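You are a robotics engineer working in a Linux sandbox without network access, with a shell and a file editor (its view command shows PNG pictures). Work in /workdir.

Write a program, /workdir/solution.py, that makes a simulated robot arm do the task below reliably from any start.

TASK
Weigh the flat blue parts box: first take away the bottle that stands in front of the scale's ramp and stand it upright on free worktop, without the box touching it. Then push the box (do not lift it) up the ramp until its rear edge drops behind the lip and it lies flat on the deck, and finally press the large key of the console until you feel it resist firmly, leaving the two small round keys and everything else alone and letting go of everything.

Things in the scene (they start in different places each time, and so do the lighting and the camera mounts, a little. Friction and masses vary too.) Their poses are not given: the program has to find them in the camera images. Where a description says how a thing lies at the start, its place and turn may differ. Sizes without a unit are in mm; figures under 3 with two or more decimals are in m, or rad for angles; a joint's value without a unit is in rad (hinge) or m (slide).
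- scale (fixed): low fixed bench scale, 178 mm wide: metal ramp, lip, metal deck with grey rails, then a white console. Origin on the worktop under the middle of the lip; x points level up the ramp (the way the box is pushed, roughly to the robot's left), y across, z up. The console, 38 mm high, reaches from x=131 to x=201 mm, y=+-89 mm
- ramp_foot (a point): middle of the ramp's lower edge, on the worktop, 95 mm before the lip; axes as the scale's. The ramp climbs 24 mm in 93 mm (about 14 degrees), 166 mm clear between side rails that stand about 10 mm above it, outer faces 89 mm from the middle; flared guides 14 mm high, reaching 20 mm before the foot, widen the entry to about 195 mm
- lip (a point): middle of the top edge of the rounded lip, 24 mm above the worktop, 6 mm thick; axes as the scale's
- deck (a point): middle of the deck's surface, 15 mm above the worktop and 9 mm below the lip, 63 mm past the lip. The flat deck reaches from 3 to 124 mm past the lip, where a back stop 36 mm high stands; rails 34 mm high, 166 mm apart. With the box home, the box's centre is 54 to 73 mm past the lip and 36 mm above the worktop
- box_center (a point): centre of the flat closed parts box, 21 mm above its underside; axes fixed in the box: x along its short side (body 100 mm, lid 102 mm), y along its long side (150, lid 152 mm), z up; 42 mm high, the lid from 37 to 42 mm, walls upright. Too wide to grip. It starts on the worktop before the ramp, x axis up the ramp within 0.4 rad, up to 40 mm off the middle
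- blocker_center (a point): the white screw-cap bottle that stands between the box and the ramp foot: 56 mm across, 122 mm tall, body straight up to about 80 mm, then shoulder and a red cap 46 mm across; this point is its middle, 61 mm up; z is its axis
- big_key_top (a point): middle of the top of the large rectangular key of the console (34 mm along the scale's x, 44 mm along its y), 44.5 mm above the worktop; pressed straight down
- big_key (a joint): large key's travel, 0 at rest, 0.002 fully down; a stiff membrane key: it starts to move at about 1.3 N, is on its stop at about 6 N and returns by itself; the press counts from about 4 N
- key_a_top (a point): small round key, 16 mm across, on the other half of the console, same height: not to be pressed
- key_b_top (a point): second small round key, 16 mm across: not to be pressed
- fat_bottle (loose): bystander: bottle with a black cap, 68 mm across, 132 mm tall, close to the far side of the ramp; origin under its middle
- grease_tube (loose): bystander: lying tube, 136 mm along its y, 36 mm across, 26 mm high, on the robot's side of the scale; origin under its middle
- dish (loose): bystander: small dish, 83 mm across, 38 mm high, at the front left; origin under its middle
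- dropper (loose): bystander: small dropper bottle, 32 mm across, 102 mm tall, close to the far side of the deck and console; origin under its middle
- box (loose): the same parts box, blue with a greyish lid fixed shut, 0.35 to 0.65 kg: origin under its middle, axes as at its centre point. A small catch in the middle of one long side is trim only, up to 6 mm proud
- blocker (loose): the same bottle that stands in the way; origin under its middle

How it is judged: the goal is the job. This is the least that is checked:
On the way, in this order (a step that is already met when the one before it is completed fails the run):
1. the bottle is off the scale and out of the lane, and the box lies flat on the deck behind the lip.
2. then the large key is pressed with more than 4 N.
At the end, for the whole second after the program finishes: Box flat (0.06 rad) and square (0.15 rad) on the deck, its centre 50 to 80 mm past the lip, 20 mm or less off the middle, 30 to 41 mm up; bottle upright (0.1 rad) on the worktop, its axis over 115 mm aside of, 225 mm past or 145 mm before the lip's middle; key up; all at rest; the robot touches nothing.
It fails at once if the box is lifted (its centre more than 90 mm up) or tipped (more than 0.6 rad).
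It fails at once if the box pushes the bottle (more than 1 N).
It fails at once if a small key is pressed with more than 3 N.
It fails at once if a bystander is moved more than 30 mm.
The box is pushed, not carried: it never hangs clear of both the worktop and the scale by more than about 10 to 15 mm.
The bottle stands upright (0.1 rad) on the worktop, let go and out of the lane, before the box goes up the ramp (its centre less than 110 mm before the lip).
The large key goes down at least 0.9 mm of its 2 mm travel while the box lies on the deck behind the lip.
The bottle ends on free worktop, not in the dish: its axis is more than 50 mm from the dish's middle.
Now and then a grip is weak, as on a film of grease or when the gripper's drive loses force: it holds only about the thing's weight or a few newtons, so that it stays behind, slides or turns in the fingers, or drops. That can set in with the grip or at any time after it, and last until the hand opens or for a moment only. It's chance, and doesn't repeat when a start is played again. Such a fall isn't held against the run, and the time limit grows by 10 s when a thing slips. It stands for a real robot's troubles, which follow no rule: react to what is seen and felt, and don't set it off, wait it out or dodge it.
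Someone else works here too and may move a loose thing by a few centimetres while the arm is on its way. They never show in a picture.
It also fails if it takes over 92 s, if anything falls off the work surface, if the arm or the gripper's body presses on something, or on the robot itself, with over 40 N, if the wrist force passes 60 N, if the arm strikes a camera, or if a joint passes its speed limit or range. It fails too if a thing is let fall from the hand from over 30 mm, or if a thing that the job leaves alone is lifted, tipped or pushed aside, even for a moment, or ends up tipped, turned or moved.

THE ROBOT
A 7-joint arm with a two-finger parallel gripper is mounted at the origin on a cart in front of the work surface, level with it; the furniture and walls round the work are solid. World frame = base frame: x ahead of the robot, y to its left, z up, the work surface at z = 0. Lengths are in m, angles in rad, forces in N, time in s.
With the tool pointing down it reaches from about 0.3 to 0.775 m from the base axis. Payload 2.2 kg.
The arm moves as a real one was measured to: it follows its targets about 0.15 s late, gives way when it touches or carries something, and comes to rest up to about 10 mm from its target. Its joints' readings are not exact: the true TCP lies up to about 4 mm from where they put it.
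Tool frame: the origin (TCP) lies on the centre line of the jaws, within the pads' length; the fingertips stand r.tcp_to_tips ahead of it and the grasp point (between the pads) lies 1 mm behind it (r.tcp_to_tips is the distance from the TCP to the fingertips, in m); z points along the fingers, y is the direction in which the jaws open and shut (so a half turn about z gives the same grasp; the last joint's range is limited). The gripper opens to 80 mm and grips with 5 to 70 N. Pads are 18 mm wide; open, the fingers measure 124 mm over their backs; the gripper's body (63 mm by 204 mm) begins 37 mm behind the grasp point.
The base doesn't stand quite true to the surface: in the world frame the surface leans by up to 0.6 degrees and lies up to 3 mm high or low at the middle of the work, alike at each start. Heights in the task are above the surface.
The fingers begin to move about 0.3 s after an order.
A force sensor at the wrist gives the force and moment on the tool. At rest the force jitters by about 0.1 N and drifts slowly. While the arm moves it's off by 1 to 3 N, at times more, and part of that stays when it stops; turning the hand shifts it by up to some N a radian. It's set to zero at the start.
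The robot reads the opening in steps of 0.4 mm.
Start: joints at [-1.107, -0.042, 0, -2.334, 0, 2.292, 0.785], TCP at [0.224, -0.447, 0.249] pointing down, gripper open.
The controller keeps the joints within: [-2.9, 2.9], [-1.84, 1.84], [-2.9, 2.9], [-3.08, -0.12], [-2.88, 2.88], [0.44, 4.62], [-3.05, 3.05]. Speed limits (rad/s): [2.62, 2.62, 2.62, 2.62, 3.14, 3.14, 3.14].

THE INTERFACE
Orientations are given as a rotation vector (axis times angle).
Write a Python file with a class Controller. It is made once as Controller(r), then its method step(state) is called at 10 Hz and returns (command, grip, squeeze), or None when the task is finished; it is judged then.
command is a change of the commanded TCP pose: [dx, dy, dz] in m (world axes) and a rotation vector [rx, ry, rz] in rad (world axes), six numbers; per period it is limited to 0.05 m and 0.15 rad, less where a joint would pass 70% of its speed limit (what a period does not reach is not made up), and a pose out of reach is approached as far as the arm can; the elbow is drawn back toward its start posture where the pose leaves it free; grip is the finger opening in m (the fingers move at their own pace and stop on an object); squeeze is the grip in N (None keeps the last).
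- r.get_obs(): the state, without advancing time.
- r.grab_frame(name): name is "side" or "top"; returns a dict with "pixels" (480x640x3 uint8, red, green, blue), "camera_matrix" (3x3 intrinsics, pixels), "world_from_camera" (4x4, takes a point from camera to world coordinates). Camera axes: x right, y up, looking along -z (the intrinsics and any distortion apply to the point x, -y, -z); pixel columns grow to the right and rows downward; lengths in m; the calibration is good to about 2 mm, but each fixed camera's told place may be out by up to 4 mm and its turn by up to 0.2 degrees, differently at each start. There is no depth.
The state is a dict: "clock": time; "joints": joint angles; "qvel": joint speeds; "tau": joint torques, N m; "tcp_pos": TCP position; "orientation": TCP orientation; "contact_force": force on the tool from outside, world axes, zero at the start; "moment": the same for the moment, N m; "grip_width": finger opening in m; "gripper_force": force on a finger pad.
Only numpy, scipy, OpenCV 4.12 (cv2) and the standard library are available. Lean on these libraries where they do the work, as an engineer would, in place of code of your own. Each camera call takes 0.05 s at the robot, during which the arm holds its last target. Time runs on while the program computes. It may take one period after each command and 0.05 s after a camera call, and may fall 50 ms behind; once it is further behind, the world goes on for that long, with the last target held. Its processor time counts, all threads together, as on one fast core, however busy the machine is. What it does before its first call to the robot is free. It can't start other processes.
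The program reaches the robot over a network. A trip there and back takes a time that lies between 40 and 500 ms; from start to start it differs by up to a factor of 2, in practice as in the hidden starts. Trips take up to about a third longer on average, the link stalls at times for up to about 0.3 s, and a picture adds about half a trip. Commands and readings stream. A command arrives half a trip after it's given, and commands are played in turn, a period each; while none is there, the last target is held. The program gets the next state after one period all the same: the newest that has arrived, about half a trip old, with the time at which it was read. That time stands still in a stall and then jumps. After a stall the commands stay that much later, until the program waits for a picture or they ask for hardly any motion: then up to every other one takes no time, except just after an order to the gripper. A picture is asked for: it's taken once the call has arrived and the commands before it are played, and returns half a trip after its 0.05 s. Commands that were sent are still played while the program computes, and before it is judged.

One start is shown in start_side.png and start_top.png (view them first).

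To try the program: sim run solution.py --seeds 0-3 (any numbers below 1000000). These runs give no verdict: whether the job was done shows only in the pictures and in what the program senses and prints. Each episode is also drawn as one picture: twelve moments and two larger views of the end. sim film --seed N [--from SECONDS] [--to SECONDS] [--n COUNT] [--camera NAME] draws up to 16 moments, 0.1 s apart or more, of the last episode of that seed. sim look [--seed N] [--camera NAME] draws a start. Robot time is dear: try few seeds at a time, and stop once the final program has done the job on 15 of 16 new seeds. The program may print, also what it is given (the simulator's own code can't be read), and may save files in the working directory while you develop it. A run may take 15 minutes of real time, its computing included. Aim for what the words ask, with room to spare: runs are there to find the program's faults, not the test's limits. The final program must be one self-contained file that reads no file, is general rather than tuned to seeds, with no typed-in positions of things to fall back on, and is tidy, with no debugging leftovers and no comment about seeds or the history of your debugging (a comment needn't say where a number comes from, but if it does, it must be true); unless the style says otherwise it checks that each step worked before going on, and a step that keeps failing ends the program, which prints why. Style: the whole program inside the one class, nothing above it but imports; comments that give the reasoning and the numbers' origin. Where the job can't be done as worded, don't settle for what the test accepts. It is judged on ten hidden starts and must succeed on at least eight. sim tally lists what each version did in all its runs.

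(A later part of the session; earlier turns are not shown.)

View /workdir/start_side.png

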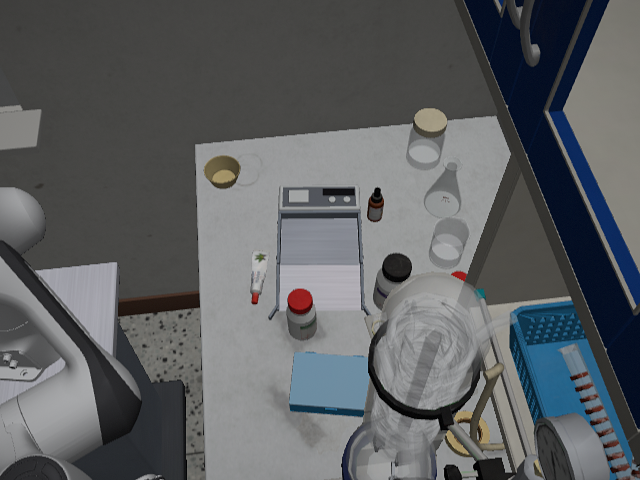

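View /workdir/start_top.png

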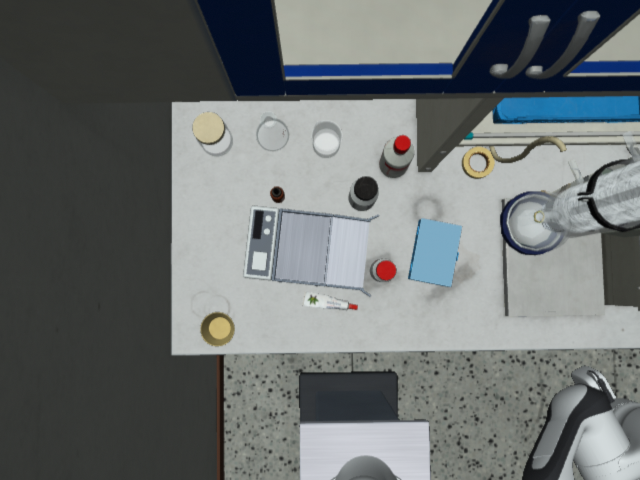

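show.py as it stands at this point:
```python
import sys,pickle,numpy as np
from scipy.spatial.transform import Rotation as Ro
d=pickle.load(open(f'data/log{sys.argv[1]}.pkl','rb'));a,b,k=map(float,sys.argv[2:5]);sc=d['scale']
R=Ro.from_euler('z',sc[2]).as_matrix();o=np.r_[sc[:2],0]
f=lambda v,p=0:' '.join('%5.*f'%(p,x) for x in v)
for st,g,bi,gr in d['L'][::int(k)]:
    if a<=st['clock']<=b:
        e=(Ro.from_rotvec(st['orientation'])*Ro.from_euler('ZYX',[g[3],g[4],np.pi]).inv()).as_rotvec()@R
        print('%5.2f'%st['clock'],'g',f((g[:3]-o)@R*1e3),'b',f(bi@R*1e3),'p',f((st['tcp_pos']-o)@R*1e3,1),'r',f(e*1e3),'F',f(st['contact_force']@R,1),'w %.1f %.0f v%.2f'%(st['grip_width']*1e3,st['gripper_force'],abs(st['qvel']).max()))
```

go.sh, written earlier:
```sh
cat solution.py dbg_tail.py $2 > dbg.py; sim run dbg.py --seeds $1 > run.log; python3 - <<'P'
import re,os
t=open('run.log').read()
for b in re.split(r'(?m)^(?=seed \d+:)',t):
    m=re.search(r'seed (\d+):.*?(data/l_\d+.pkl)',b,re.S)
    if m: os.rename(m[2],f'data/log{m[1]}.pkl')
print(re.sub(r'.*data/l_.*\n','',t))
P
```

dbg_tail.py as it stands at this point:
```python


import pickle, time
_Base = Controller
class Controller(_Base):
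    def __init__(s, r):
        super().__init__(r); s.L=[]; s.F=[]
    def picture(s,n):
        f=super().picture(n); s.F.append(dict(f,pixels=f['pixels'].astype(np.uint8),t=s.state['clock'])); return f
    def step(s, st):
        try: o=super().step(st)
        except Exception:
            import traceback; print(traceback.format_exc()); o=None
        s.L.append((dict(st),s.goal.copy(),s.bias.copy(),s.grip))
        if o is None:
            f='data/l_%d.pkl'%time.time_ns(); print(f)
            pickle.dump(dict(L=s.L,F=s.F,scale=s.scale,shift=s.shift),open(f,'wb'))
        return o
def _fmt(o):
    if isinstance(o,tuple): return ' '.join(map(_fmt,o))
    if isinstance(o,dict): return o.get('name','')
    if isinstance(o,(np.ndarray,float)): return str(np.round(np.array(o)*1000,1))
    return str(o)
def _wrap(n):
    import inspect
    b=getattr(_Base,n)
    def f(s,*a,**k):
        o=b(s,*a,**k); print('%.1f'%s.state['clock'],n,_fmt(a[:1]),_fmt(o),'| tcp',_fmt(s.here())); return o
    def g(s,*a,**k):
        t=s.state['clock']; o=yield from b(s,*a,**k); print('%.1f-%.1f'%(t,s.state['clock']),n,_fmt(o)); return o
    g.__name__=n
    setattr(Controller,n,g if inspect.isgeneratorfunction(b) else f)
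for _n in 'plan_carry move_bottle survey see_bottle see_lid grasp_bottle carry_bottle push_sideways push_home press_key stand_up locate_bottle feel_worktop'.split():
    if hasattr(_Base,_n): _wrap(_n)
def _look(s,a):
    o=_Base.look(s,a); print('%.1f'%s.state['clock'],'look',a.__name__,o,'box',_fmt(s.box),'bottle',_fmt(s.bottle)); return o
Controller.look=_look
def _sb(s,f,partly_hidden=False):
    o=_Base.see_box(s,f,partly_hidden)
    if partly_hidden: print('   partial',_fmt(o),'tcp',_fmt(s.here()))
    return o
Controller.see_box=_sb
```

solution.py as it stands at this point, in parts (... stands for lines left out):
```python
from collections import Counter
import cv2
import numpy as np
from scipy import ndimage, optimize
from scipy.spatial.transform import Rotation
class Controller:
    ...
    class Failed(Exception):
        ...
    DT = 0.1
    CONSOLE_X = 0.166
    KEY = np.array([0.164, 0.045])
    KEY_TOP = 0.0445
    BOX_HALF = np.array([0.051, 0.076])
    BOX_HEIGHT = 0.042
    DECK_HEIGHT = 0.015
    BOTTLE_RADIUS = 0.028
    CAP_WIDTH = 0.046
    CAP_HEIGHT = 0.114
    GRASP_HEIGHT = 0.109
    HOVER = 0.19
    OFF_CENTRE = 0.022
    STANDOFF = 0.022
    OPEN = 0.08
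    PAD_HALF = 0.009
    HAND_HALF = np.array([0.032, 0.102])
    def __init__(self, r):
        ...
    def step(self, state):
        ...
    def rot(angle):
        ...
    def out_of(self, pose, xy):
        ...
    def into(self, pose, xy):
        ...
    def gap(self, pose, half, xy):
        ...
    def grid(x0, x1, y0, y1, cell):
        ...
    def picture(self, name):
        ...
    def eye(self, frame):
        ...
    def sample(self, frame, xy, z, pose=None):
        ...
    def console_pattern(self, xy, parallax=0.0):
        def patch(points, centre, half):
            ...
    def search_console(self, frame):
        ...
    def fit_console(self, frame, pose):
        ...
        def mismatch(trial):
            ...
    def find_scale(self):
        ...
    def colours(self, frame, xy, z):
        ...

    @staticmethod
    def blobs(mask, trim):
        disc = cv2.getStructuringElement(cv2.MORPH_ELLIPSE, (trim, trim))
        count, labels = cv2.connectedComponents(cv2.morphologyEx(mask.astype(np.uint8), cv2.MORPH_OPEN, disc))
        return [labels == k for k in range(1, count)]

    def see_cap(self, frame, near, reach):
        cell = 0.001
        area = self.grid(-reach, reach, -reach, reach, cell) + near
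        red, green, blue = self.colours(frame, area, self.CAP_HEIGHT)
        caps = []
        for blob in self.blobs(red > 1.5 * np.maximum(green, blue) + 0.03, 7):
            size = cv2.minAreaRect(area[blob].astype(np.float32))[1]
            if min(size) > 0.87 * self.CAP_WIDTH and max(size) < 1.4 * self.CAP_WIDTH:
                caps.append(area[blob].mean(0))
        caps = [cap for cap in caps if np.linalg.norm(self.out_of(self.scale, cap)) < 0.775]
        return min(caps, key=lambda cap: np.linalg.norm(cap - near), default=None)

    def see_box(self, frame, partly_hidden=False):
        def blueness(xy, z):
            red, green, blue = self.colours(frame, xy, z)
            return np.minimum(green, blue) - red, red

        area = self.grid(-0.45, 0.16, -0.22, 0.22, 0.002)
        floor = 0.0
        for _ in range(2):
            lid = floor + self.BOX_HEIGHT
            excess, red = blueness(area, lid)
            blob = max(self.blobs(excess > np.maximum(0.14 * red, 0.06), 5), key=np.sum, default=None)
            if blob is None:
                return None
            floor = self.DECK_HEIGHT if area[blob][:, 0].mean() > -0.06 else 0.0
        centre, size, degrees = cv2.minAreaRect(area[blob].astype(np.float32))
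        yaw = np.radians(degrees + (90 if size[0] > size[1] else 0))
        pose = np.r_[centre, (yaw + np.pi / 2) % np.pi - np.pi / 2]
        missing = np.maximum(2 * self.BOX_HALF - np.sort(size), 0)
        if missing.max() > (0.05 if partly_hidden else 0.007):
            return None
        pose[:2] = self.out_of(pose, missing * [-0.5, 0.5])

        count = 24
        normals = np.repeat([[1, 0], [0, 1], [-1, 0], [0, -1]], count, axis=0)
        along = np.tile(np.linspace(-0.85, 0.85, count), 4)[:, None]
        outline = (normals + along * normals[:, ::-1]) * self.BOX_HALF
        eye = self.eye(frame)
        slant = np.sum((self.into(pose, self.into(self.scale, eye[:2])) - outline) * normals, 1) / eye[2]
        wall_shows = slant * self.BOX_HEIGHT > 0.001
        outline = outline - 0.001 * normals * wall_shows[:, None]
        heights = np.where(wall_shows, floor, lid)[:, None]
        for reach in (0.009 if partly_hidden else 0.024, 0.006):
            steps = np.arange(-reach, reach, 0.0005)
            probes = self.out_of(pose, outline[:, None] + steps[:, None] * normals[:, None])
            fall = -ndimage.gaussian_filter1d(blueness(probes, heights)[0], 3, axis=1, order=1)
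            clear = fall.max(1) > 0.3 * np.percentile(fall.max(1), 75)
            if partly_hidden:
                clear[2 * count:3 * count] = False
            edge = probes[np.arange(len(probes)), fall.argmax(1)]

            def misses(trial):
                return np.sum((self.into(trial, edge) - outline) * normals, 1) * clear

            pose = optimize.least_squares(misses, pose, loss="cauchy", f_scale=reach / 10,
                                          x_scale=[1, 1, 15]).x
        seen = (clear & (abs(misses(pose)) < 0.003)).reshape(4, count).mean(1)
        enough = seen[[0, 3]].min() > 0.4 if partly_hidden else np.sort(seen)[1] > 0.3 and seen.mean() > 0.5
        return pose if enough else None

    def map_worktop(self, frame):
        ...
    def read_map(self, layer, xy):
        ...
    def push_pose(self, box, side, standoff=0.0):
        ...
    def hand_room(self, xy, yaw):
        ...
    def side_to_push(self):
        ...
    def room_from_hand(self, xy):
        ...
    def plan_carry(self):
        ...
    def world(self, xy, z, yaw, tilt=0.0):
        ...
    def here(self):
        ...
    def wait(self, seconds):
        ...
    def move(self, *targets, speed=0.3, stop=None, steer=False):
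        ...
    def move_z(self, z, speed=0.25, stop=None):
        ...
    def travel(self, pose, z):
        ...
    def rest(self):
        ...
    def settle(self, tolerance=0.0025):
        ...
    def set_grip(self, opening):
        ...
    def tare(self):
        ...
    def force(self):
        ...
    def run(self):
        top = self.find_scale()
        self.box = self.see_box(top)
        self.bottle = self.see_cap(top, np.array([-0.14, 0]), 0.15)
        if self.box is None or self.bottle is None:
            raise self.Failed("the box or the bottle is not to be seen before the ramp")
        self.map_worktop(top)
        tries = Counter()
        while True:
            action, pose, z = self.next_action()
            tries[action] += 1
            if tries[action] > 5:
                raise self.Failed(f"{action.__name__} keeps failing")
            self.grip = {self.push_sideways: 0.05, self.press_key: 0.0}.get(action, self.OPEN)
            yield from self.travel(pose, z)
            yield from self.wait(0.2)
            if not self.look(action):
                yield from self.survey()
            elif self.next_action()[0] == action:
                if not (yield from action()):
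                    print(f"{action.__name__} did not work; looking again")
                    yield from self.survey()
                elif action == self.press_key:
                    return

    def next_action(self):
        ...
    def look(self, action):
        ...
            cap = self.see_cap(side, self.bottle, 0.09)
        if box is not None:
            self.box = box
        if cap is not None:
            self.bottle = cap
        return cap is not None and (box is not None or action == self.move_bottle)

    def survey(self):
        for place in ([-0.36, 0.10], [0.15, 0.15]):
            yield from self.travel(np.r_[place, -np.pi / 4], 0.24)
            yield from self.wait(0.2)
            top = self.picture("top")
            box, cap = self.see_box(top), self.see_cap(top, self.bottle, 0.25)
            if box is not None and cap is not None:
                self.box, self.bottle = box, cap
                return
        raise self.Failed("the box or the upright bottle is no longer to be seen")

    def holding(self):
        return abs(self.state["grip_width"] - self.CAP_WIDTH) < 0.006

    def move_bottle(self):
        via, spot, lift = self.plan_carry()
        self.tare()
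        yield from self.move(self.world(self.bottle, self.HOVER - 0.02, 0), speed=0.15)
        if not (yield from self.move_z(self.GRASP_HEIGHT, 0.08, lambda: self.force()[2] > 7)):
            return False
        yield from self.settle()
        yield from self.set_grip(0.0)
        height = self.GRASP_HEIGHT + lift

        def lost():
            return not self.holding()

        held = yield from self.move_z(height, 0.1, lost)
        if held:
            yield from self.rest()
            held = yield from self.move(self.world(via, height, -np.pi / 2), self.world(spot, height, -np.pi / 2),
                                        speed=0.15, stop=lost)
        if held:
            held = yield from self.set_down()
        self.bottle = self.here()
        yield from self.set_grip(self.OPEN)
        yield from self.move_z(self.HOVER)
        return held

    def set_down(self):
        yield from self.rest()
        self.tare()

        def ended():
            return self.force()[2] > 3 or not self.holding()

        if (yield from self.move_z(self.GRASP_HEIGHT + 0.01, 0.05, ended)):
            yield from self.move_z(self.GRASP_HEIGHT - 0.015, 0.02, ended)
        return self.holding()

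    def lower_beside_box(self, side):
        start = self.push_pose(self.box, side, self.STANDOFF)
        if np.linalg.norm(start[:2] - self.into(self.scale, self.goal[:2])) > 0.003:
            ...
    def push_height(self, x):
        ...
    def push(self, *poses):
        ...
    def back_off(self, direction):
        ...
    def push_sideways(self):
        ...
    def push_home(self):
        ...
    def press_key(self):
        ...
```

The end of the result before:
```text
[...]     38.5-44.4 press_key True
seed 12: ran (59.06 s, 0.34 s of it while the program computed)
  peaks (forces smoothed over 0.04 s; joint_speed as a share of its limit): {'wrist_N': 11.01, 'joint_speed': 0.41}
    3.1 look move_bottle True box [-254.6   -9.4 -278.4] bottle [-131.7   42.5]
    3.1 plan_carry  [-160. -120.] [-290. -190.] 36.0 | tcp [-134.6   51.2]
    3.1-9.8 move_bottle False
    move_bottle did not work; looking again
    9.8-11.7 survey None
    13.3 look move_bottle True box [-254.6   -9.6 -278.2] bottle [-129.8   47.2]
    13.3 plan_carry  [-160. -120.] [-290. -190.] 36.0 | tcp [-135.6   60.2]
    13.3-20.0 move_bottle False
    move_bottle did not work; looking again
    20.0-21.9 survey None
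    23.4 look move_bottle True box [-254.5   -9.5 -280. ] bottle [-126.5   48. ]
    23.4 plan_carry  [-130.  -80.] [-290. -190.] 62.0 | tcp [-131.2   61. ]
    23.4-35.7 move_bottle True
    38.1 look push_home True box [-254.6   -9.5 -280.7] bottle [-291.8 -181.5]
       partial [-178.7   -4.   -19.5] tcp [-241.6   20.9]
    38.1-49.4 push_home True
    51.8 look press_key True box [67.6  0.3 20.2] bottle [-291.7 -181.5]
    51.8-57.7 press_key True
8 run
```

```bash
cd /workdir; python3 show.py 9 6 9 1; echo; python3 show.py 9 16 18.4 1; echo;  python3 show.py 12 6.5 9.2 1; echo; python3 show.py 12 16.6 19.3 1;echo; python3 show.py 12 26.6 29.3 2; sim film --seed 12 --from 6.8 --to 9.8 --n 12 --camera side; sim tally
```

```text
 6.02 g  -139    -8   109 b     1    -4    -1 p -141.2  -7.0 109.4 r    16     4   -12 F   1.0   1.5   0.1 w 60.9 0 v0.04
 6.12 g  -139    -8   109 b     1    -4    -1 p -141.4  -7.1 109.3 r    16     5   -11 F   0.5   1.8  -0.2 w 51.0 0 v0.04
 6.22 g  -139    -8   109 b     1    -4    -1 p -141.4  -7.2 109.3 r    15     6   -10 F   1.0   1.9  -0.1 w 45.7 40 v0.04
 6.31 g  -139    -8   109 b     1    -4    -1 p -141.3  -7.3 109.3 r    15     7   -10 F   1.2   2.4   1.4 w 45.7 40 v0.04
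 6.42 g  -139    -8   111 b    -1     6     2 p -141.4  -7.5 109.4 r    14     8    -9 F   0.5   2.1   0.1 w 46.1 7 v0.04
 6.52 g  -139    -8   116 b    -1     6     2 p -141.8  -7.5 109.3 r    14     9    -9 F   0.9   1.6   0.1 w 46.1 5 v0.03
 6.62 g  -139    -8   122 b    -1     6     2 p -141.8  -7.4 109.2 r    15     9    -9 F   0.7   1.6   0.1 w 46.1 5 v0.03
 6.72 g  -139    -8   131 b    -1     6     2 p -141.7  -6.5 109.2 r    16     8    -9 F   0.7   1.4  -1.0 w 46.1 5 v0.04
 6.82 g  -139    -8   140 b    -1     6     2 p -141.7  -6.3 111.4 r    13     7    -9 F   1.2   1.5  -0.9 w 46.1 5 v0.09
 6.92 g  -139    -8   149 b    -1     6     2 p -141.6  -7.6 117.1 r     4     5    -9 F   0.7   1.8  -0.9 w 46.1 5 v0.15
 7.02 g  -139    -8   158 b    -1     6     2 p -141.3  -9.4 125.5 r    -8     3    -9 F   1.0   1.9  -0.6 w 45.7 5 v0.20
 7.12 g  -139    -8   158 b    -1     6     2 p -141.3 -10.1 135.4 r   -13     3    -9 F   0.2   1.1  -1.1 w 31.4 0 v0.22
 7.22 g  -139    -8   158 b    -1     6     2 p -141.4 -10.2 145.6 r   -16     3    -9 F   0.3   0.7  -0.1 w 11.3 0 v0.21
 7.32 g  -139    -8   158 b    -1     6     2 p -141.6  -9.8 154.6 r   -17     4    -9 F  -0.0   1.8   0.5 w 1.5 0 v0.16
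 7.42 g  -139    -8   158 b    -1     6     2 p -141.7  -8.6 158.7 r   -16     4    -9 F   0.2   1.6   0.8 w 0.4 0 v0.05
 7.52 g  -139    -8   158 b    -1     6     2 p -141.8  -7.2 158.0 r   -13     5    -9 F  -0.0   2.2  -0.5 w 1.5 0 v0.04
 7.62 g  -139    -8   158 b    -1     6     2 p -142.2  -6.2 157.0 r   -11     5    -9 F   0.6   2.1  -0.1 w 9.8 0 v0.03
 7.72 g  -139    -8   158 b    -1     6     2 p -142.3  -6.0 156.9 r   -11     6    -9 F   0.5   1.7  -0.0 w 19.7 0 v0.02
 7.82 g  -139    -8   158 b    -1     6     2 p -142.3  -6.0 156.9 r   -11     6    -9 F   0.7   1.9  -0.0 w 29.5 0 v0.02
 7.91 g  -139    -8   158 b    -1     6     2 p -142.3  -6.0 156.8 r   -11     6    -9 F   0.6   1.7  -0.3 w 38.6 0 v0.02
 8.02 g  -139    -8   158 b    -1     6     2 p -142.3  -6.0 156.8 r   -11     6    -9 F   0.7   1.7  -0.3 w 49.5 0 v0.02
 8.12 g  -139    -8   158 b    -1     6     2 p -142.3  -6.0 156.8 r   -11     6    -9 F   0.5   1.6  -0.2 w 59.3 0 v0.02
 8.22 g  -139    -8   158 b    -1     6     2 p -142.3  -6.0 156.8 r   -10     6    -9 F   0.7   1.7  -0.1 w 69.6 0 v0.02
 8.32 g  -139    -8   158 b    -1     6     2 p -142.3  -6.0 156.8 r   -10     6    -9 F   0.5   1.9   0.2 w 77.9 0 v0.02
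 8.42 g  -139    -8   158 b    -1     6     2 p -142.3  -6.0 156.8 r   -10     6    -9 F   0.7   1.7  -0.2 w 79.8 0 v0.02
 8.52 g  -139    -8   158 b    -1     6     2 p -142.3  -6.0 156.7 r   -10     6    -9 F   0.8   1.7   0.0 w 80.1 0 v0.02
 8.62 g  -139    -8   158 b    -1     6     2 p -142.3  -6.0 156.7 r   -10     6    -9 F   0.9   1.7  -0.2 w 80.1 0 v0.02
 8.72 g  -139    -8   162 b    -1     6     2 p -142.3  -6.0 156.7 r   -10     6    -9 F   0.8   1.8  -0.1 w 80.1 0 v0.01
 8.82 g  -139    -8   170 b    -1     6     2 p -142.3  -6.0 156.7 r   -10     6    -9 F   0.6   1.8  -0.1 w 80.1 0 v0.02
 8.92 g  -139    -8   178 b    -1     6     2 p -142.3  -6.0 156.7 r   -10     6    -9 F   0.6   1.8  -0.2 w 80.1 0 v0.01

16.07 g  -140    -8   109 b     1    -4    -1 p -140.8  -6.8 110.0 r    17    -3   -15 F   0.7   1.9   0.1 w 45.7 40 v0.01
16.18 g  -140    -8   111 b    -1     6     2 p -140.8  -6.8 110.0 r    17    -2   -15 F   0.5   1.8   0.1 w 45.7 40 v0.01
16.27 g  -140    -8   116 b    -1     6     2 p -140.8  -6.8 110.0 r    17    -2   -15 F   0.6   2.0   0.6 w 45.7 40 v0.01
16.38 g  -140    -8   122 b    -1     6     2 p -140.8  -6.8 110.0 r    17    -2   -15 F   0.7   2.0   0.3 w 45.7 40 v0.01
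16.48 g  -140    -8   131 b    -1     6     2 p -140.9  -6.3 110.0 r    17    -2   -14 F   0.9   1.1  -1.0 w 45.7 40 v0.04
16.57 g  -140    -8   140 b    -1     6     2 p -141.3  -5.4 110.7 r    17    -1   -14 F   0.5   1.9  -2.6 w 45.7 40 v0.06
16.68 g  -140    -8   149 b    -1     6     2 p -141.3  -6.5 115.0 r    10    -2   -14 F   1.0   1.7  -3.1 w 45.7 40 v0.13
16.77 g  -140    -8   158 b    -1     6     2 p -141.0  -9.1 123.1 r    -3    -4   -14 F   0.0   2.3  -1.6 w 45.7 40 v0.19
16.88 g  -140    -8   164 b    -1     6     2 p -140.9 -10.2 133.1 r   -10    -4   -13 F   0.4   1.6  -2.0 w 46.1 13 v0.22
16.98 g  -140    -8   164 b    -1     6     2 p -141.0 -10.4 143.7 r   -14    -3   -13 F   0.1   1.7  -1.2 w 33.3 0 v0.23
17.07 g  -140    -8   164 b    -1     6     2 p -141.1 -10.1 154.1 r   -15    -2   -13 F  -0.1   1.5  -0.3 w 13.6 0 v0.20
17.18 g  -140    -8   164 b    -1     6     2 p -141.3  -9.5 162.2 r   -15    -2   -13 F   0.9   1.5   0.9 w 1.9 0 v0.14
17.27 g  -140    -8   164 b    -1     6     2 p -141.5  -8.3 165.3 r   -14    -1   -12 F   0.6   2.1   0.7 w 0.4 0 v0.03
17.37 g  -140    -8   164 b    -1     6     2 p -141.7  -7.2 164.5 r   -12    -0   -12 F  -0.0   1.7  -0.2 w 0.8 0 v0.03
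17.48 g  -140    -8   164 b    -1     6     2 p -142.0  -6.2 163.6 r   -10     0   -12 F   0.4   1.8  -0.0 w 9.1 0 v0.01
17.57 g  -140    -8   164 b    -1     6     2 p -142.0  -6.2 163.5 r   -10     0   -12 F   0.3   1.7  -0.1 w 18.5 0 v0.01
17.67 g  -140    -8   164 b    -1     6     2 p -142.0  -6.2 163.5 r   -10     1   -12 F   0.6   1.8   0.2 w 27.6 0 v0.01
17.77 g  -140    -8   164 b    -1     6     2 p -142.0  -6.2 163.5 r   -10     1   -12 F   0.3   1.6   0.3 w 38.6 0 v0.00
17.88 g  -140    -8   164 b    -1     6     2 p -142.0  -6.2 163.5 r   -10     1   -12 F   0.7   1.5  -0.1 w 48.8 0 v0.00
17.98 g  -140    -8   164 b    -1     6     2 p -142.1  -6.2 163.5 r   -10     1   -12 F   0.7   1.5   0.0 w 58.6 0 v0.01
18.07 g  -140    -8   164 b    -1     6     2 p -142.1  -6.2 163.5 r   -10     1   -12 F   0.3   1.5   0.2 w 68.8 0 v0.01
18.18 g  -140    -8   164 b    -1     6     2 p -142.1  -6.2 163.5 r   -10     1   -12 F   0.4   1.9  -0.1 w 77.5 0 v0.00
18.27 g  -140    -8   164 b    -1     6     2 p -142.1  -6.2 163.5 r   -10     1   -12 F   0.5   1.5  -0.1 w 79.8 0 v0.01
18.38 g  -140    -8   164 b    -1     6     2 p -142.1  -6.2 163.5 r   -10     1   -12 F   0.6   1.6   0.1 w 80.1 0 v0.01

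 6.50 g  -132    43   111 b    -2     6     2 p -133.3  42.0 109.8 r    15    -0     7 F  -0.2  -0.1   0.0 w 46.1 7 v0.04
 6.62 g  -132    43   116 b    -2     6     2 p -133.5  41.9 109.8 r    15     0     6 F   0.1  -0.5   0.4 w 46.1 6 v0.03
 6.72 g  -132    43   122 b    -2     6     2 p -133.6  42.1 109.6 r    15     1     7 F   0.1  -1.0   1.4 w 46.1 6 v0.03
 6.81 g  -132    43   132 b    -2     6     2 p -134.2  43.5 109.3 r    17     2     7 F   0.0  -1.0  -0.1 w 46.1 6 v0.05
 6.91 g  -132    43   138 b    -2     6     2 p -134.6  43.8 111.4 r    13     2     7 F   0.9  -0.1  -0.2 w 46.1 6 v0.10
 7.01 g  -132    43   143 b    -2     6     2 p -134.1  42.3 117.0 r     2    -0     7 F   0.9  -0.4  -0.8 w 46.1 6 v0.18
 7.11 g  -132    43   145 b    -2     6     2 p -133.8  40.8 125.2 r    -7    -1     8 F   0.8  -0.6  -0.4 w 45.7 6 v0.23
 7.21 g  -132    43   145 b    -2     6     2 p -133.8  40.5 133.6 r   -12    -1     8 F  -0.2  -0.0   1.5 w 30.6 0 v0.20
 7.31 g  -132    43   145 b    -2     6     2 p -134.2  41.3 138.7 r   -14    -0     7 F  -0.3  -0.5   0.4 w 10.6 0 v0.11
 7.42 g  -132    43   145 b    -2     6     2 p -134.5  42.0 141.7 r   -14     1     7 F  -0.3  -1.3   0.6 w 1.1 0 v0.06
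 7.51 g  -132    43   145 b    -2     6     2 p -134.6  42.2 142.9 r   -13     1     6 F   0.1  -1.1   0.6 w 0.4 0 v0.02
 7.61 g  -132    43   145 b    -2     6     2 p -134.7  42.4 143.0 r   -13     1     6 F  -0.1  -0.7   0.3 w 0.4 0 v0.03
 7.72 g  -132    43   145 b    -2     6     2 p -134.8  42.6 142.8 r   -12     2     5 F   0.2  -0.6   0.2 w 0.4 0 v0.03
 7.81 g  -132    43   145 b    -2     6     2 p -134.9  42.7 142.8 r   -12     2     5 F   0.2  -0.6   0.0 w 0.4 0 v0.03
 7.90 g  -132    43   145 b    -2     6     2 p -134.9  42.7 142.8 r   -12     2     5 F  -0.2  -0.7   0.1 w 0.4 0 v0.02
 8.01 g  -132    43   145 b    -2     6     2 p -134.9  42.7 142.7 r   -12     2     5 F   0.1  -0.9   0.3 w 0.4 0 v0.02
 8.12 g  -132    43   145 b    -2     6     2 p -134.9  42.7 142.7 r   -12     2     5 F  -0.0  -0.7   0.4 w 0.4 0 v0.02
 8.21 g  -132    43   145 b    -2     6     2 p -134.9  42.7 142.7 r   -12     2     5 F  -0.0  -0.5   0.1 w 3.8 0 v0.02
 8.31 g  -132    43   145 b    -2     6     2 p -134.9  42.7 142.7 r   -12     2     5 F  -0.0  -0.8   0.3 w 12.9 0 v0.02
 8.42 g  -132    43   145 b    -2     6     2 p -134.9  42.7 142.7 r   -12     2     5 F  -0.0  -0.6   0.2 w 23.4 0 v0.02
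 8.51 g  -132    43   145 b    -2     6     2 p -134.9  42.7 142.7 r   -12     2     4 F   0.3  -0.8   0.0 w 32.9 0 v0.02
 8.61 g  -132    43   145 b    -2     6     2 p -134.9  42.7 142.7 r   -12     2     4 F   0.1  -0.9   0.0 w 42.7 0 v0.02
 8.71 g  -132    43   145 b    -2     6     2 p -134.9  42.7 142.7 r   -12     2     4 F   0.0  -0.7  -0.0 w 52.9 0 v0.02
 8.81 g  -132    43   145 b    -2     6     2 p -134.9  42.7 142.7 r   -12     2     4 F   0.2  -0.6   0.1 w 62.7 0 v0.02
 8.91 g  -132    43   145 b    -2     6     2 p -134.9  42.7 142.7 r   -12     2     4 F   0.0  -0.7   0.1 w 73.0 0 v0.02
 9.00 g  -132    43   145 b    -2     6     2 p -134.9  42.7 142.7 r   -12     2     4 F   0.2  -0.7   0.0 w 79.0 0 v0.02
 9.11 g  -132    43   145 b    -2     6     2 p -134.9  42.7 142.7 r   -12     2     4 F   0.0  -0.6   0.0 w 79.8 0 v0.01

16.68 g  -130    47   111 b    -2     6     2 p -131.0  47.6 110.0 r    15     1   -15 F   0.2  -0.4   0.2 w 45.7 40 v0.01
16.79 g  -130    47   116 b    -2     6     2 p -131.0  47.6 110.0 r    15     1   -15 F  -0.0  -0.3   0.3 w 45.7 40 v0.01
16.88 g  -130    47   122 b    -2     6     2 p -131.0  47.6 110.0 r    15     1   -15 F  -0.0  -0.7   1.1 w 45.7 40 v0.01
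16.98 g  -130    47   132 b    -2     6     2 p -131.5  48.4 110.0 r    16     2   -15 F   0.1  -0.5  -1.1 w 45.7 40 v0.04
17.08 g  -130    47   138 b    -2     6     2 p -132.0  49.4 111.0 r    15     2   -15 F  -0.5  -0.5  -2.5 w 45.7 40 v0.08
17.18 g  -130    47   143 b    -2     6     2 p -131.4  48.0 115.7 r     6    -1   -15 F   1.2  -0.6  -2.4 w 45.7 40 v0.16
17.27 g  -130    47   145 b    -2     6     2 p -130.9  46.1 123.2 r    -4    -4   -15 F  -0.1  -0.8  -1.8 w 45.7 15 v0.23
17.38 g  -130    47   145 b    -2     6     2 p -130.7  45.4 132.9 r    -9    -5   -14 F   0.2  -0.5   0.4 w 37.0 0 v0.24
17.48 g  -130    47   145 b    -2     6     2 p -130.9  45.7 140.4 r   -12    -5   -14 F  -0.3  -0.1   0.3 w 17.0 0 v0.17
17.59 g  -130    47   145 b    -2     6     2 p -131.3  46.8 144.2 r   -12    -5   -14 F   0.6  -0.6   0.6 w 2.3 0 v0.06
17.68 g  -130    47   145 b    -2     6     2 p -131.6  47.8 144.3 r   -11    -4   -14 F  -0.2  -0.8   0.4 w 0.4 0 v0.02
17.79 g  -130    47   145 b    -2     6     2 p -132.0  48.5 143.8 r   -10    -3   -14 F  -0.1  -0.1  -0.0 w 0.4 0 v0.01
17.88 g  -130    47   145 b    -2     6     2 p -132.1  48.6 143.7 r    -9    -3   -14 F  -0.1  -0.7   0.4 w 0.4 0 v0.01
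17.98 g  -130    47   145 b    -2     6     2 p -132.1  48.6 143.7 r    -9    -3   -14 F   0.2  -0.4   0.3 w 0.4 0 v0.01
18.08 g  -130    47   145 b    -2     6     2 p -132.1  48.6 143.7 r    -9    -3   -14 F   0.1  -0.5   0.2 w 0.4 0 v0.01
18.19 g  -130    47   145 b    -2     6     2 p -132.1  48.6 143.7 r    -9    -3   -14 F  -0.0  -0.6   0.0 w 0.4 0 v0.01
18.28 g  -130    47   145 b    -2     6     2 p -132.1  48.6 143.7 r    -9    -3   -14 F   0.3  -0.5   0.2 w 2.3 0 v0.00
18.38 g  -130    47   145 b    -2     6     2 p -132.1  48.6 143.7 r    -9    -3   -14 F   0.1  -0.6   0.1 w 10.6 0 v0.01
18.49 g  -130    47   145 b    -2     6     2 p -132.1  48.6 143.7 r    -9    -3   -14 F  -0.1  -0.5   0.4 w 21.2 0 v0.01
18.58 g  -130    47   145 b    -2     6     2 p -132.1  48.6 143.7 r    -9    -3   -14 F   0.1  -0.4   0.3 w 30.2 0 v0.01
18.69 g  -130    47   145 b    -2     6     2 p -132.1  48.6 143.7 r    -9    -3   -14 F   0.1  -0.3   0.2 w 41.2 0 v0.00
18.78 g  -130    47   145 b    -2     6     2 p -132.1  48.6 143.6 r    -9    -3   -14 F   0.2  -0.5   0.3 w 50.3 0 v0.01
18.88 g  -130    47   145 b    -2     6     2 p -132.1  48.6 143.6 r    -9    -3   -14 F   0.2  -0.5   0.3 w 60.1 0 v0.00
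18.98 g  -130    47   145 b    -2     6     2 p -132.1  48.6 143.7 r    -9    -3   -14 F   0.1  -0.5   0.2 w 70.3 0 v0.01
19.08 g  -130    47   145 b    -2     6     2 p -132.1  48.6 143.7 r    -9    -3   -14 F   0.2  -0.3   0.2 w 78.2 0 v0.01
19.18 g  -130    47   145 b    -2     6     2 p -132.1  48.6 143.6 r    -9    -3   -14 F   0.1  -0.5   0.3 w 79.8 0 v0.00
19.28 g  -130    47   145 b    -2     6     2 p -132.1  48.6 143.7 r    -9    -3   -14 F   0.1  -0.6   0.1 w 80.1 0 v0.00

26.77 g  -126    48   111 b    -2     6     2 p -127.8  48.4 110.0 r    15     2   -15 F   0.1  -0.7   0.4 w 45.7 40 v0.01
26.97 g  -126    48   122 b    -2     6     2 p -127.9  48.5 109.9 r    15     2   -15 F   0.1  -1.2   1.9 w 45.7 40 v0.01
27.15 g  -126    48   140 b    -2     6     2 p -128.8  50.2 110.8 r    15     3   -15 F  -0.2  -0.4  -1.9 w 45.7 40 v0.08
27.36 g  -126    48   158 b    -2     6     2 p -127.6  46.9 123.7 r    -4    -4   -14 F   0.5  -1.0  -2.1 w 45.7 40 v0.23
27.56 g  -126    48   169 b    -2     6     2 p -127.7  46.3 143.6 r   -10    -4   -14 F  -0.4  -0.4  -2.1 w 45.7 40 v0.26
27.76 g  -126    48   171 b    -2     6     2 p -128.3  47.4 160.6 r   -11    -2   -13 F   0.4   0.2  -1.1 w 45.7 40 v0.18
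27.95 g  -126    48   171 b    -2     6     2 p -128.7  48.4 167.9 r   -10    -1   -13 F  -0.1  -0.3  -1.1 w 45.7 40 v0.05
28.16 g  -126    48   171 b    -2     6     2 p -129.1  49.1 167.8 r    -8     0   -13 F   0.1  -0.6  -1.4 w 45.7 40 v0.01
28.37 g  -127    41   171 b    -2     6     2 p -129.1  49.3 167.7 r    -8     1    79 F   0.1  -0.6  -1.2 w 45.7 40 v0.01
28.56 g  -127    23   171 b    -2     6     2 p -130.3  48.8 167.7 r    -8     2   287 F  -0.1  -0.2  -1.3 w 45.7 40 v0.16
28.76 g  -128     3   171 b    -2     6     2 p -132.7  41.8 172.0 r   -19     1   426 F   0.7  -0.3  -0.5 w 45.7 40 v0.80
28.96 g  -128   -17   171 b    -2     6     2 p -133.7  25.1 176.4 r   -28     0   459 F  -0.2  -0.2  -0.9 w 45.7 40 v1.09
29.08 g  -129   -37   171 b    -2     6     2 p -134.3  12.5 175.6 r   -28     3   556 F   0.3  -0.7  -1.6 w 45.7 40 v1.13
picture: /workdir/pics/part_0_12.png
version 1, grab.py: 2 runs, on seeds 0-1; peak wrist force 0 N, highest fall 0 mm, largest shift of a thing to be left alone 1 mm
version 2, grab.py: 24 runs, on seeds 0-23; peak wrist force 0 N, highest fall 0 mm, largest shift of a thing to be left alone 2 mm
version 3, dbg.py: 1 runs, on seeds 0; peak wrist force 9 N, highest fall 0 mm, largest shift of a thing to be left alone 1 mm
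version 4, dbg.py: 4 runs, on seeds 1-4; peak wrist force 12 N, highest fall 1 mm, largest shift of a thing to be left alone 1 mm
version 5, dbg.py: 8 runs, on seeds 5-12; peak wrist force 11 N, highest fall 3 mm, largest shift of a thing to be left alone 2 mm
The program as it stands hasn't run.
```

```bash
cd /workdir; python3 - <<'E'
s=open('solution.py').read()
def between(a,b,new):
    global s
    i=s.index(a); j=s.index(b,i) if b else len(s)
    s=s[:i]+new+s[j:]
between('    def see_cap','    def see_box','''    def red_patches(self, frame, near, reach, z):
        area = self.grid(-reach, reach, -reach, reach, 0.001) + near
        red, green, blue = self.colours(frame, area, z)
        patches = []
        for blob in self.blobs(red > 1.5 * np.maximum(green, blue) + 0.03, 7):
            pose, size = self.rectangle(area[blob])
            if np.linalg.norm(self.out_of(self.scale, pose[:2])) < 0.775:
                patches.append((area[blob].mean(0), pose[2], size))
        return sorted(patches, key=lambda patch: np.linalg.norm(patch[0] - near))

    @staticmethod
    def rectangle(points):
        centre, size, degrees = cv2.minAreaRect(points.astype(np.float32))
        yaw = np.radians(degrees + (90 if size[0] > size[1] else 0))
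        return np.r_[centre, (yaw + np.pi / 2) % np.pi - np.pi / 2], np.sort(size)

    def see_cap(self, frame, near, reach):
        for centre, _, size in self.red_patches(frame, near, reach, self.CAP_HEIGHT):
            if size[0] > 0.87 * self.CAP_WIDTH and size[1] < 1.4 * self.CAP_WIDTH:
                return centre
        return None

    def see_fallen_bottle(self, top):
        body = self.grid(-0.11, -0.02, -0.028, 0.029, 0.002)
        for centre, yaw, size in self.red_patches(top, self.bottle, 0.3, self.BOTTLE_RADIUS):
            if not 0.8 * self.CAP_WIDTH < size[1] < 1.2 * self.CAP_WIDTH:
                continue

            def change(pose):
                xy = self.out_of(pose, body)
                before = self.colours(self.first_top, xy, self.BOTTLE_RADIUS)
                before[:, np.linalg.norm(xy - self.first_bottle, axis=-1) < 0.04] = 1
                return np.minimum(abs(self.colours(top, xy, self.BOTTLE_RADIUS) - before), 0.12).mean()

            yaws = yaw + np.add.outer([0, np.pi], np.arange(-0.3, 0.31, 0.03)).ravel()
            return max((np.r_[centre, each] for each in yaws), key=change)
        return None

''')
between('        centre, size, degrees = cv2.minAreaRect(area','        if missing.max','''        pose, size = self.rectangle(area[blob])
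        missing = np.maximum(2 * self.BOX_HALF - size, 0)
''')
s=s.replace("        self.map_worktop(top)\n","        self.first_top, self.first_bottle = top, self.bottle\n        self.map_worktop(top)\n")
between('    def survey','    def move_bottle','''    def survey(self):
        for place in [[-0.36, 0.10]] * 3 + [[0.15, 0.15]] * 2:
            yield from self.travel(np.r_[place, -np.pi / 4], 0.24)
            yield from self.wait(0.3)
            top = self.picture("top")
            box, cap = self.see_box(top), self.see_cap(top, self.bottle, 0.25)
            if box is None:
                continue
            self.box = box
            if cap is not None:
                self.bottle = cap
                return
            fallen = self.see_fallen_bottle(top)
            if fallen is not None:
                yield from self.stand_up(fallen)
        raise self.Failed("the box or the upright bottle is no longer to be seen")

    def stand_up(self, fallen):
        print("the bottle has fallen over; standing it up")
        cap = fallen[:2]
        yaw = (fallen[2] + 0.75 * np.pi) % np.pi - 0.75 * np.pi
        angles = np.linspace(0, np.pi / 2, 13)
        arc = np.array([self.rot(angle) @ [self.CAP_HEIGHT, self.BOTTLE_RADIUS] for angle in angles])
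        way = self.out_of(fallen, np.c_[arc[:, 0] - self.CAP_HEIGHT, 0 * angles])
        if self.hand_room(way[:8], yaw).min() < 0:
            raise self.Failed("the fallen bottle lies too close to tall things for the hand")
        self.grip = 0.07
        yield from self.travel(np.r_[cap, yaw], self.HOVER)
        yield from self.move_z(0.08)
        yield from self.settle()
        self.tare()
        if (yield from self.move_z(self.BOTTLE_RADIUS, 0.04, lambda: self.force()[2] > 5)):
            yield from self.settle()
            self.squeeze = 7.0
            yield from self.set_grip(0.0)
            targets = [self.world(xy, z - 0.002, yaw) for xy, z in zip(way, arc[:, 1])]
            yield from self.move(*targets, speed=0.05, steer=True,
                                 stop=lambda: not self.holding() or np.linalg.norm(self.force()) > 15)
            yield from self.rest()
            yield from self.set_grip(0.07)
            self.squeeze = 40.0
        self.bottle = self.here()
        yield from self.move_z(self.HOVER)

    def holding(self):
        return abs(self.state["grip_width"] - self.CAP_WIDTH) < 0.006

''')
s=s.replace('''            return not self.holding()

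        held''','''            return not self.holding() or self.state["gripper_force"] < 0.5 * self.squeeze

        held''')
s=s.replace('''        if held:
            held = yield from self.set_down()
''','''        if self.holding():
            held = (yield from self.set_down()) and held
''')
s=s.replace('''        if (yield from self.move_z(self.GRASP_HEIGHT + 0.01, 0.05, ended)):''','''        if self.goal[2] < self.GRASP_HEIGHT + 0.01 or (yield from self.move_z(self.GRASP_HEIGHT + 0.01, 0.05, ended)):''')
open('solution.py','w').write(s)
E
sed -i 's/see_bottle see_lid/see_fallen_bottle/' dbg_tail.py
cat > t_drop.py <<'E'
_B2=Controller
class Controller(_B2):
    n=0;done=False
    def step(s,st):
        o=super().step(st)
        if o and not s.done and st['grip_width']<.05 and s.grip==0 and abs(s.goal[3]-s.scale[2])>.05:
            s.n+=1
        k=2+int(s.scale[0]*1e5)%14
        if o and s.n>=k and not s.done:
            s.m=getattr(s,'m',0)+1
            if s.m>2: s.done=True
            return o[0],.052,o[2]
        return o
    def push_home(s): raise s.Failed('test end'); yield
    def push_sideways(s): raise s.Failed('test end'); yield
E
cat > t_tip.py <<'E'
_B2=Controller
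class Controller(_B2):
    done=False
    def move_bottle(s):
        if s.done: return (yield from super().move_bottle())
        s.done=True
        via,spot,lift=s.plan_carry()
        yield from s.move_z(.109,.1); yield from s.settle(); yield from s.set_grip(0); yield from s.move_z(.17)
        g=np.random.default_rng(int(s.scale[0]*1e5));a=g.uniform(-.3,.6)
        yield from s.move(s.world([-.18,-.125],.17,a,-.65),speed=.15); yield from s.move_z(.115,.08); yield from s.rest()
        s.bottle=s.here();yield from s.set_grip(.08); yield from s.move_z(.19)
        return False
    def push_home(s): raise s.Failed('test end'); yield
    def push_sideways(s): raise s.Failed('test end'); yield
E
bash go.sh 13-16 t_drop.py| grep -v 'printed'; bash go.sh 18-19 t_tip.py| grep -v 'printed'
```

```text
seed 13: ran (14.66 s, 0.24 s of it while the program computed)
  peaks (forces smoothed over 0.04 s; joint_speed as a share of its limit): {'wrist_N': 3.08, 'joint_speed': 0.34}
    3.0 look move_bottle True box [-259.6   38.9 -353.3] bottle [-135.6   57.1]
    3.0 plan_carry  [-170.  -70.] [-330. -160.] 36.0 | tcp [-135.5   64.8]
    3.0-11.1 move_bottle False
    move_bottle did not work; looking again
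    13.1 see_fallen_bottle top [-264.6 -151.8 4190. ] | tcp [-361.7  104.6]
    the bottle has fallen over; standing it up
    Stopped: the fallen bottle lies too close to tall things for the hand
seed 14: ran (15.07 s, 0.28 s of it while the program computed)
  peaks (forces smoothed over 0.04 s; joint_speed as a share of its limit): {'wrist_N': 2.64, 'joint_speed': 0.39}
    3.0 look move_bottle True box [-249.6   10.6  149.2] bottle [-136.5    7.7]
    3.0 plan_carry  [-140.  -50.] [-240. -170.] 62.0 | tcp [-134.7   14.2]
    3.0-11.4 move_bottle False
    move_bottle did not work; looking again
    13.5 see_fallen_bottle top [-205.4 -146.2 4087. ] | tcp [-361.3  103.7]
    the bottle has fallen over; standing it up
    Stopped: the fallen bottle lies too close to tall things for the hand
seed 15: ran (16.83 s, 0.33 s of it while the program computed)
  peaks (forces smoothed over 0.04 s; joint_speed as a share of its limit): {'wrist_N': 3.26, 'joint_speed': 0.39}
    2.9 look move_bottle True box [-252.   -17.2 -113.4] bottle [-137.2   55.9]
    2.9 plan_carry  [-160. -140.] [-290. -210.] 36.0 | tcp [-138.3   63.3]
    2.9-12.8 move_bottle False
    move_bottle did not work; looking again
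    15.1 see_fallen_bottle top [-350.8 -234.9 3807.6] | tcp [-357.6   96.6]
    the bottle has fallen over; standing it up
    Stopped: the fallen bottle lies too close to tall things for the hand
seed 16: stopped at 43.28 s: the arm or the gripper's body pressed on something with over 40 N (gripper body/arm wrist3 on evaporator_c3) (43.28 s, 0.33 s of it while the program computed)
  peaks (forces smoothed over 0.04 s; joint_speed as a share of its limit): {'wrist_N': 63.62, 'joint_speed': 0.39}
    3.0 look move_bottle True box [-251.9  -24.9  243.6] bottle [-137.9   38.6]
    3.0 plan_carry  [-140. -130.] [-400. -210.] 36.0 | tcp [-138.1   46.3]
    3.0-11.8 move_bottle False
    move_bottle did not work; looking again
    11.8-14.2 survey None
    15.8 look move_bottle True box [-251.2  -25.1  242.7] bottle [-145.3  -50. ]
    15.8 plan_carry  [-140. -130.] [-400. -210.] 62.0 | tcp [-150.   -40.3]
    15.8-22.4 move_bottle False
    move_bottle did not work; looking again
    22.4-24.5 survey None
    26.0 look move_bottle True box [-251.2  -25.2  241.4] bottle [-144.1  -43.7]
    26.0 plan_carry  [-140. -130.] [-400. -210.] 62.0 | tcp [-148.5  -33.1]
    26.0-36.9 move_bottle True
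    38.9 look push_sideways False box [-251.2  -25.1  242.2] bottle [-389.3 -206.6]
    41.7 see_fallen_bottle top [-526.4 -160.1 3333.6] | tcp [-359.  102.]
    the bottle has fallen over; standing it up
seed 13 drawn, picture: /workdir/pics/film_43_13.png
seed 14 drawn, picture: /workdir/pics/film_43_14.png
seed 15 drawn, picture: /workdir/pics/film_43_15.png
seed 16 drawn, picture: /workdir/pics/film_43_16.png
4 run

seed 18: ran (51.33 s, 0.59 s of it while the program computed)
  peaks (forces smoothed over 0.04 s; joint_speed as a share of its limit): {'wrist_N': 11.67, 'joint_speed': 0.48}
    3.0 look move_bottle True box [-247.3   10.9   50.6] bottle [-137.6  -37.2]
    3.0 plan_carry  [-140.  -90.] [-190. -180.] 36.0 | tcp [-150.4  -24.3]
    move_bottle did not work; looking again
    13.3 see_fallen_bottle top [-257.7 -117.4 3463.3] | tcp [-359.5  100.3]
    the bottle has fallen over; standing it up
    13.3-18.2 stand_up None
    20.3 see_fallen_bottle top [-257.7 -117.4 3441.9] | tcp [-361.   106.7]
    the bottle has fallen over; standing it up
    20.3-25.2 stand_up None
    27.3 see_fallen_bottle top [-257.7 -117.3 3454.5] | tcp [-360.2  106.5]
    the bottle has fallen over; standing it up
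    27.3-32.2 stand_up None
    35.1 see_fallen_bottle top [-257.7 -117.4 3463.3] | tcp [144.9 161. ]
    the bottle has fallen over; standing it up
    35.1-40.9 stand_up None
    43.9 see_fallen_bottle top [-257.7 -117.5 3463.3] | tcp [144.9 157.5]
    the bottle has fallen over; standing it up
    43.9-49.9 stand_up None
    Stopped: the box or the upright bottle is no longer to be seen
seed 19: ran (60.03 s, 0.46 s of it while the program computed)
  peaks (forces smoothed over 0.04 s; joint_speed as a share of its limit): {'wrist_N': 37.13, 'joint_speed': 0.35}
    3.1 look move_bottle True box [-254.6   24.6   17.8] bottle [-133.6   48. ]
    3.1 plan_carry  [-150.  -70.] [-260. -170.] 36.0 | tcp [-138.8   58. ]
    move_bottle did not work; looking again
    13.9 see_fallen_bottle top [-268.6  -80.6 3170.2] | tcp [-359.    99.4]
    the bottle has fallen over; standing it up
    13.9-23.3 stand_up None
    25.2 see_fallen_bottle top [-266.8  -83.5 3113. ] | tcp [-359.7  106.5]
    the bottle has fallen over; standing it up
    25.2-30.2 stand_up None
    32.0 see_fallen_bottle top [-266.9  -83.9 3113. ] | tcp [-359.6  106.6]
    the bottle has fallen over; standing it up
    32.0-36.9 stand_up None
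    39.7 see_fallen_bottle top [-266.9  -84.3 3112.2] | tcp [145.2 161.7]
    the bottle has fallen over; standing it up
    39.7-45.6 stand_up None
    48.4 see_fallen_bottle top [-267.   -85.  3117.6] | tcp [146.6 161.3]
    the bottle has fallen over; standing it up
    48.4-58.7 stand_up None
    Stopped: the box or the upright bottle is no longer to be seen
seed 18 drawn, picture: /workdir/pics/film_45_18.png
seed 19 drawn, picture: /workdir/pics/film_45_19.png
2 run
```

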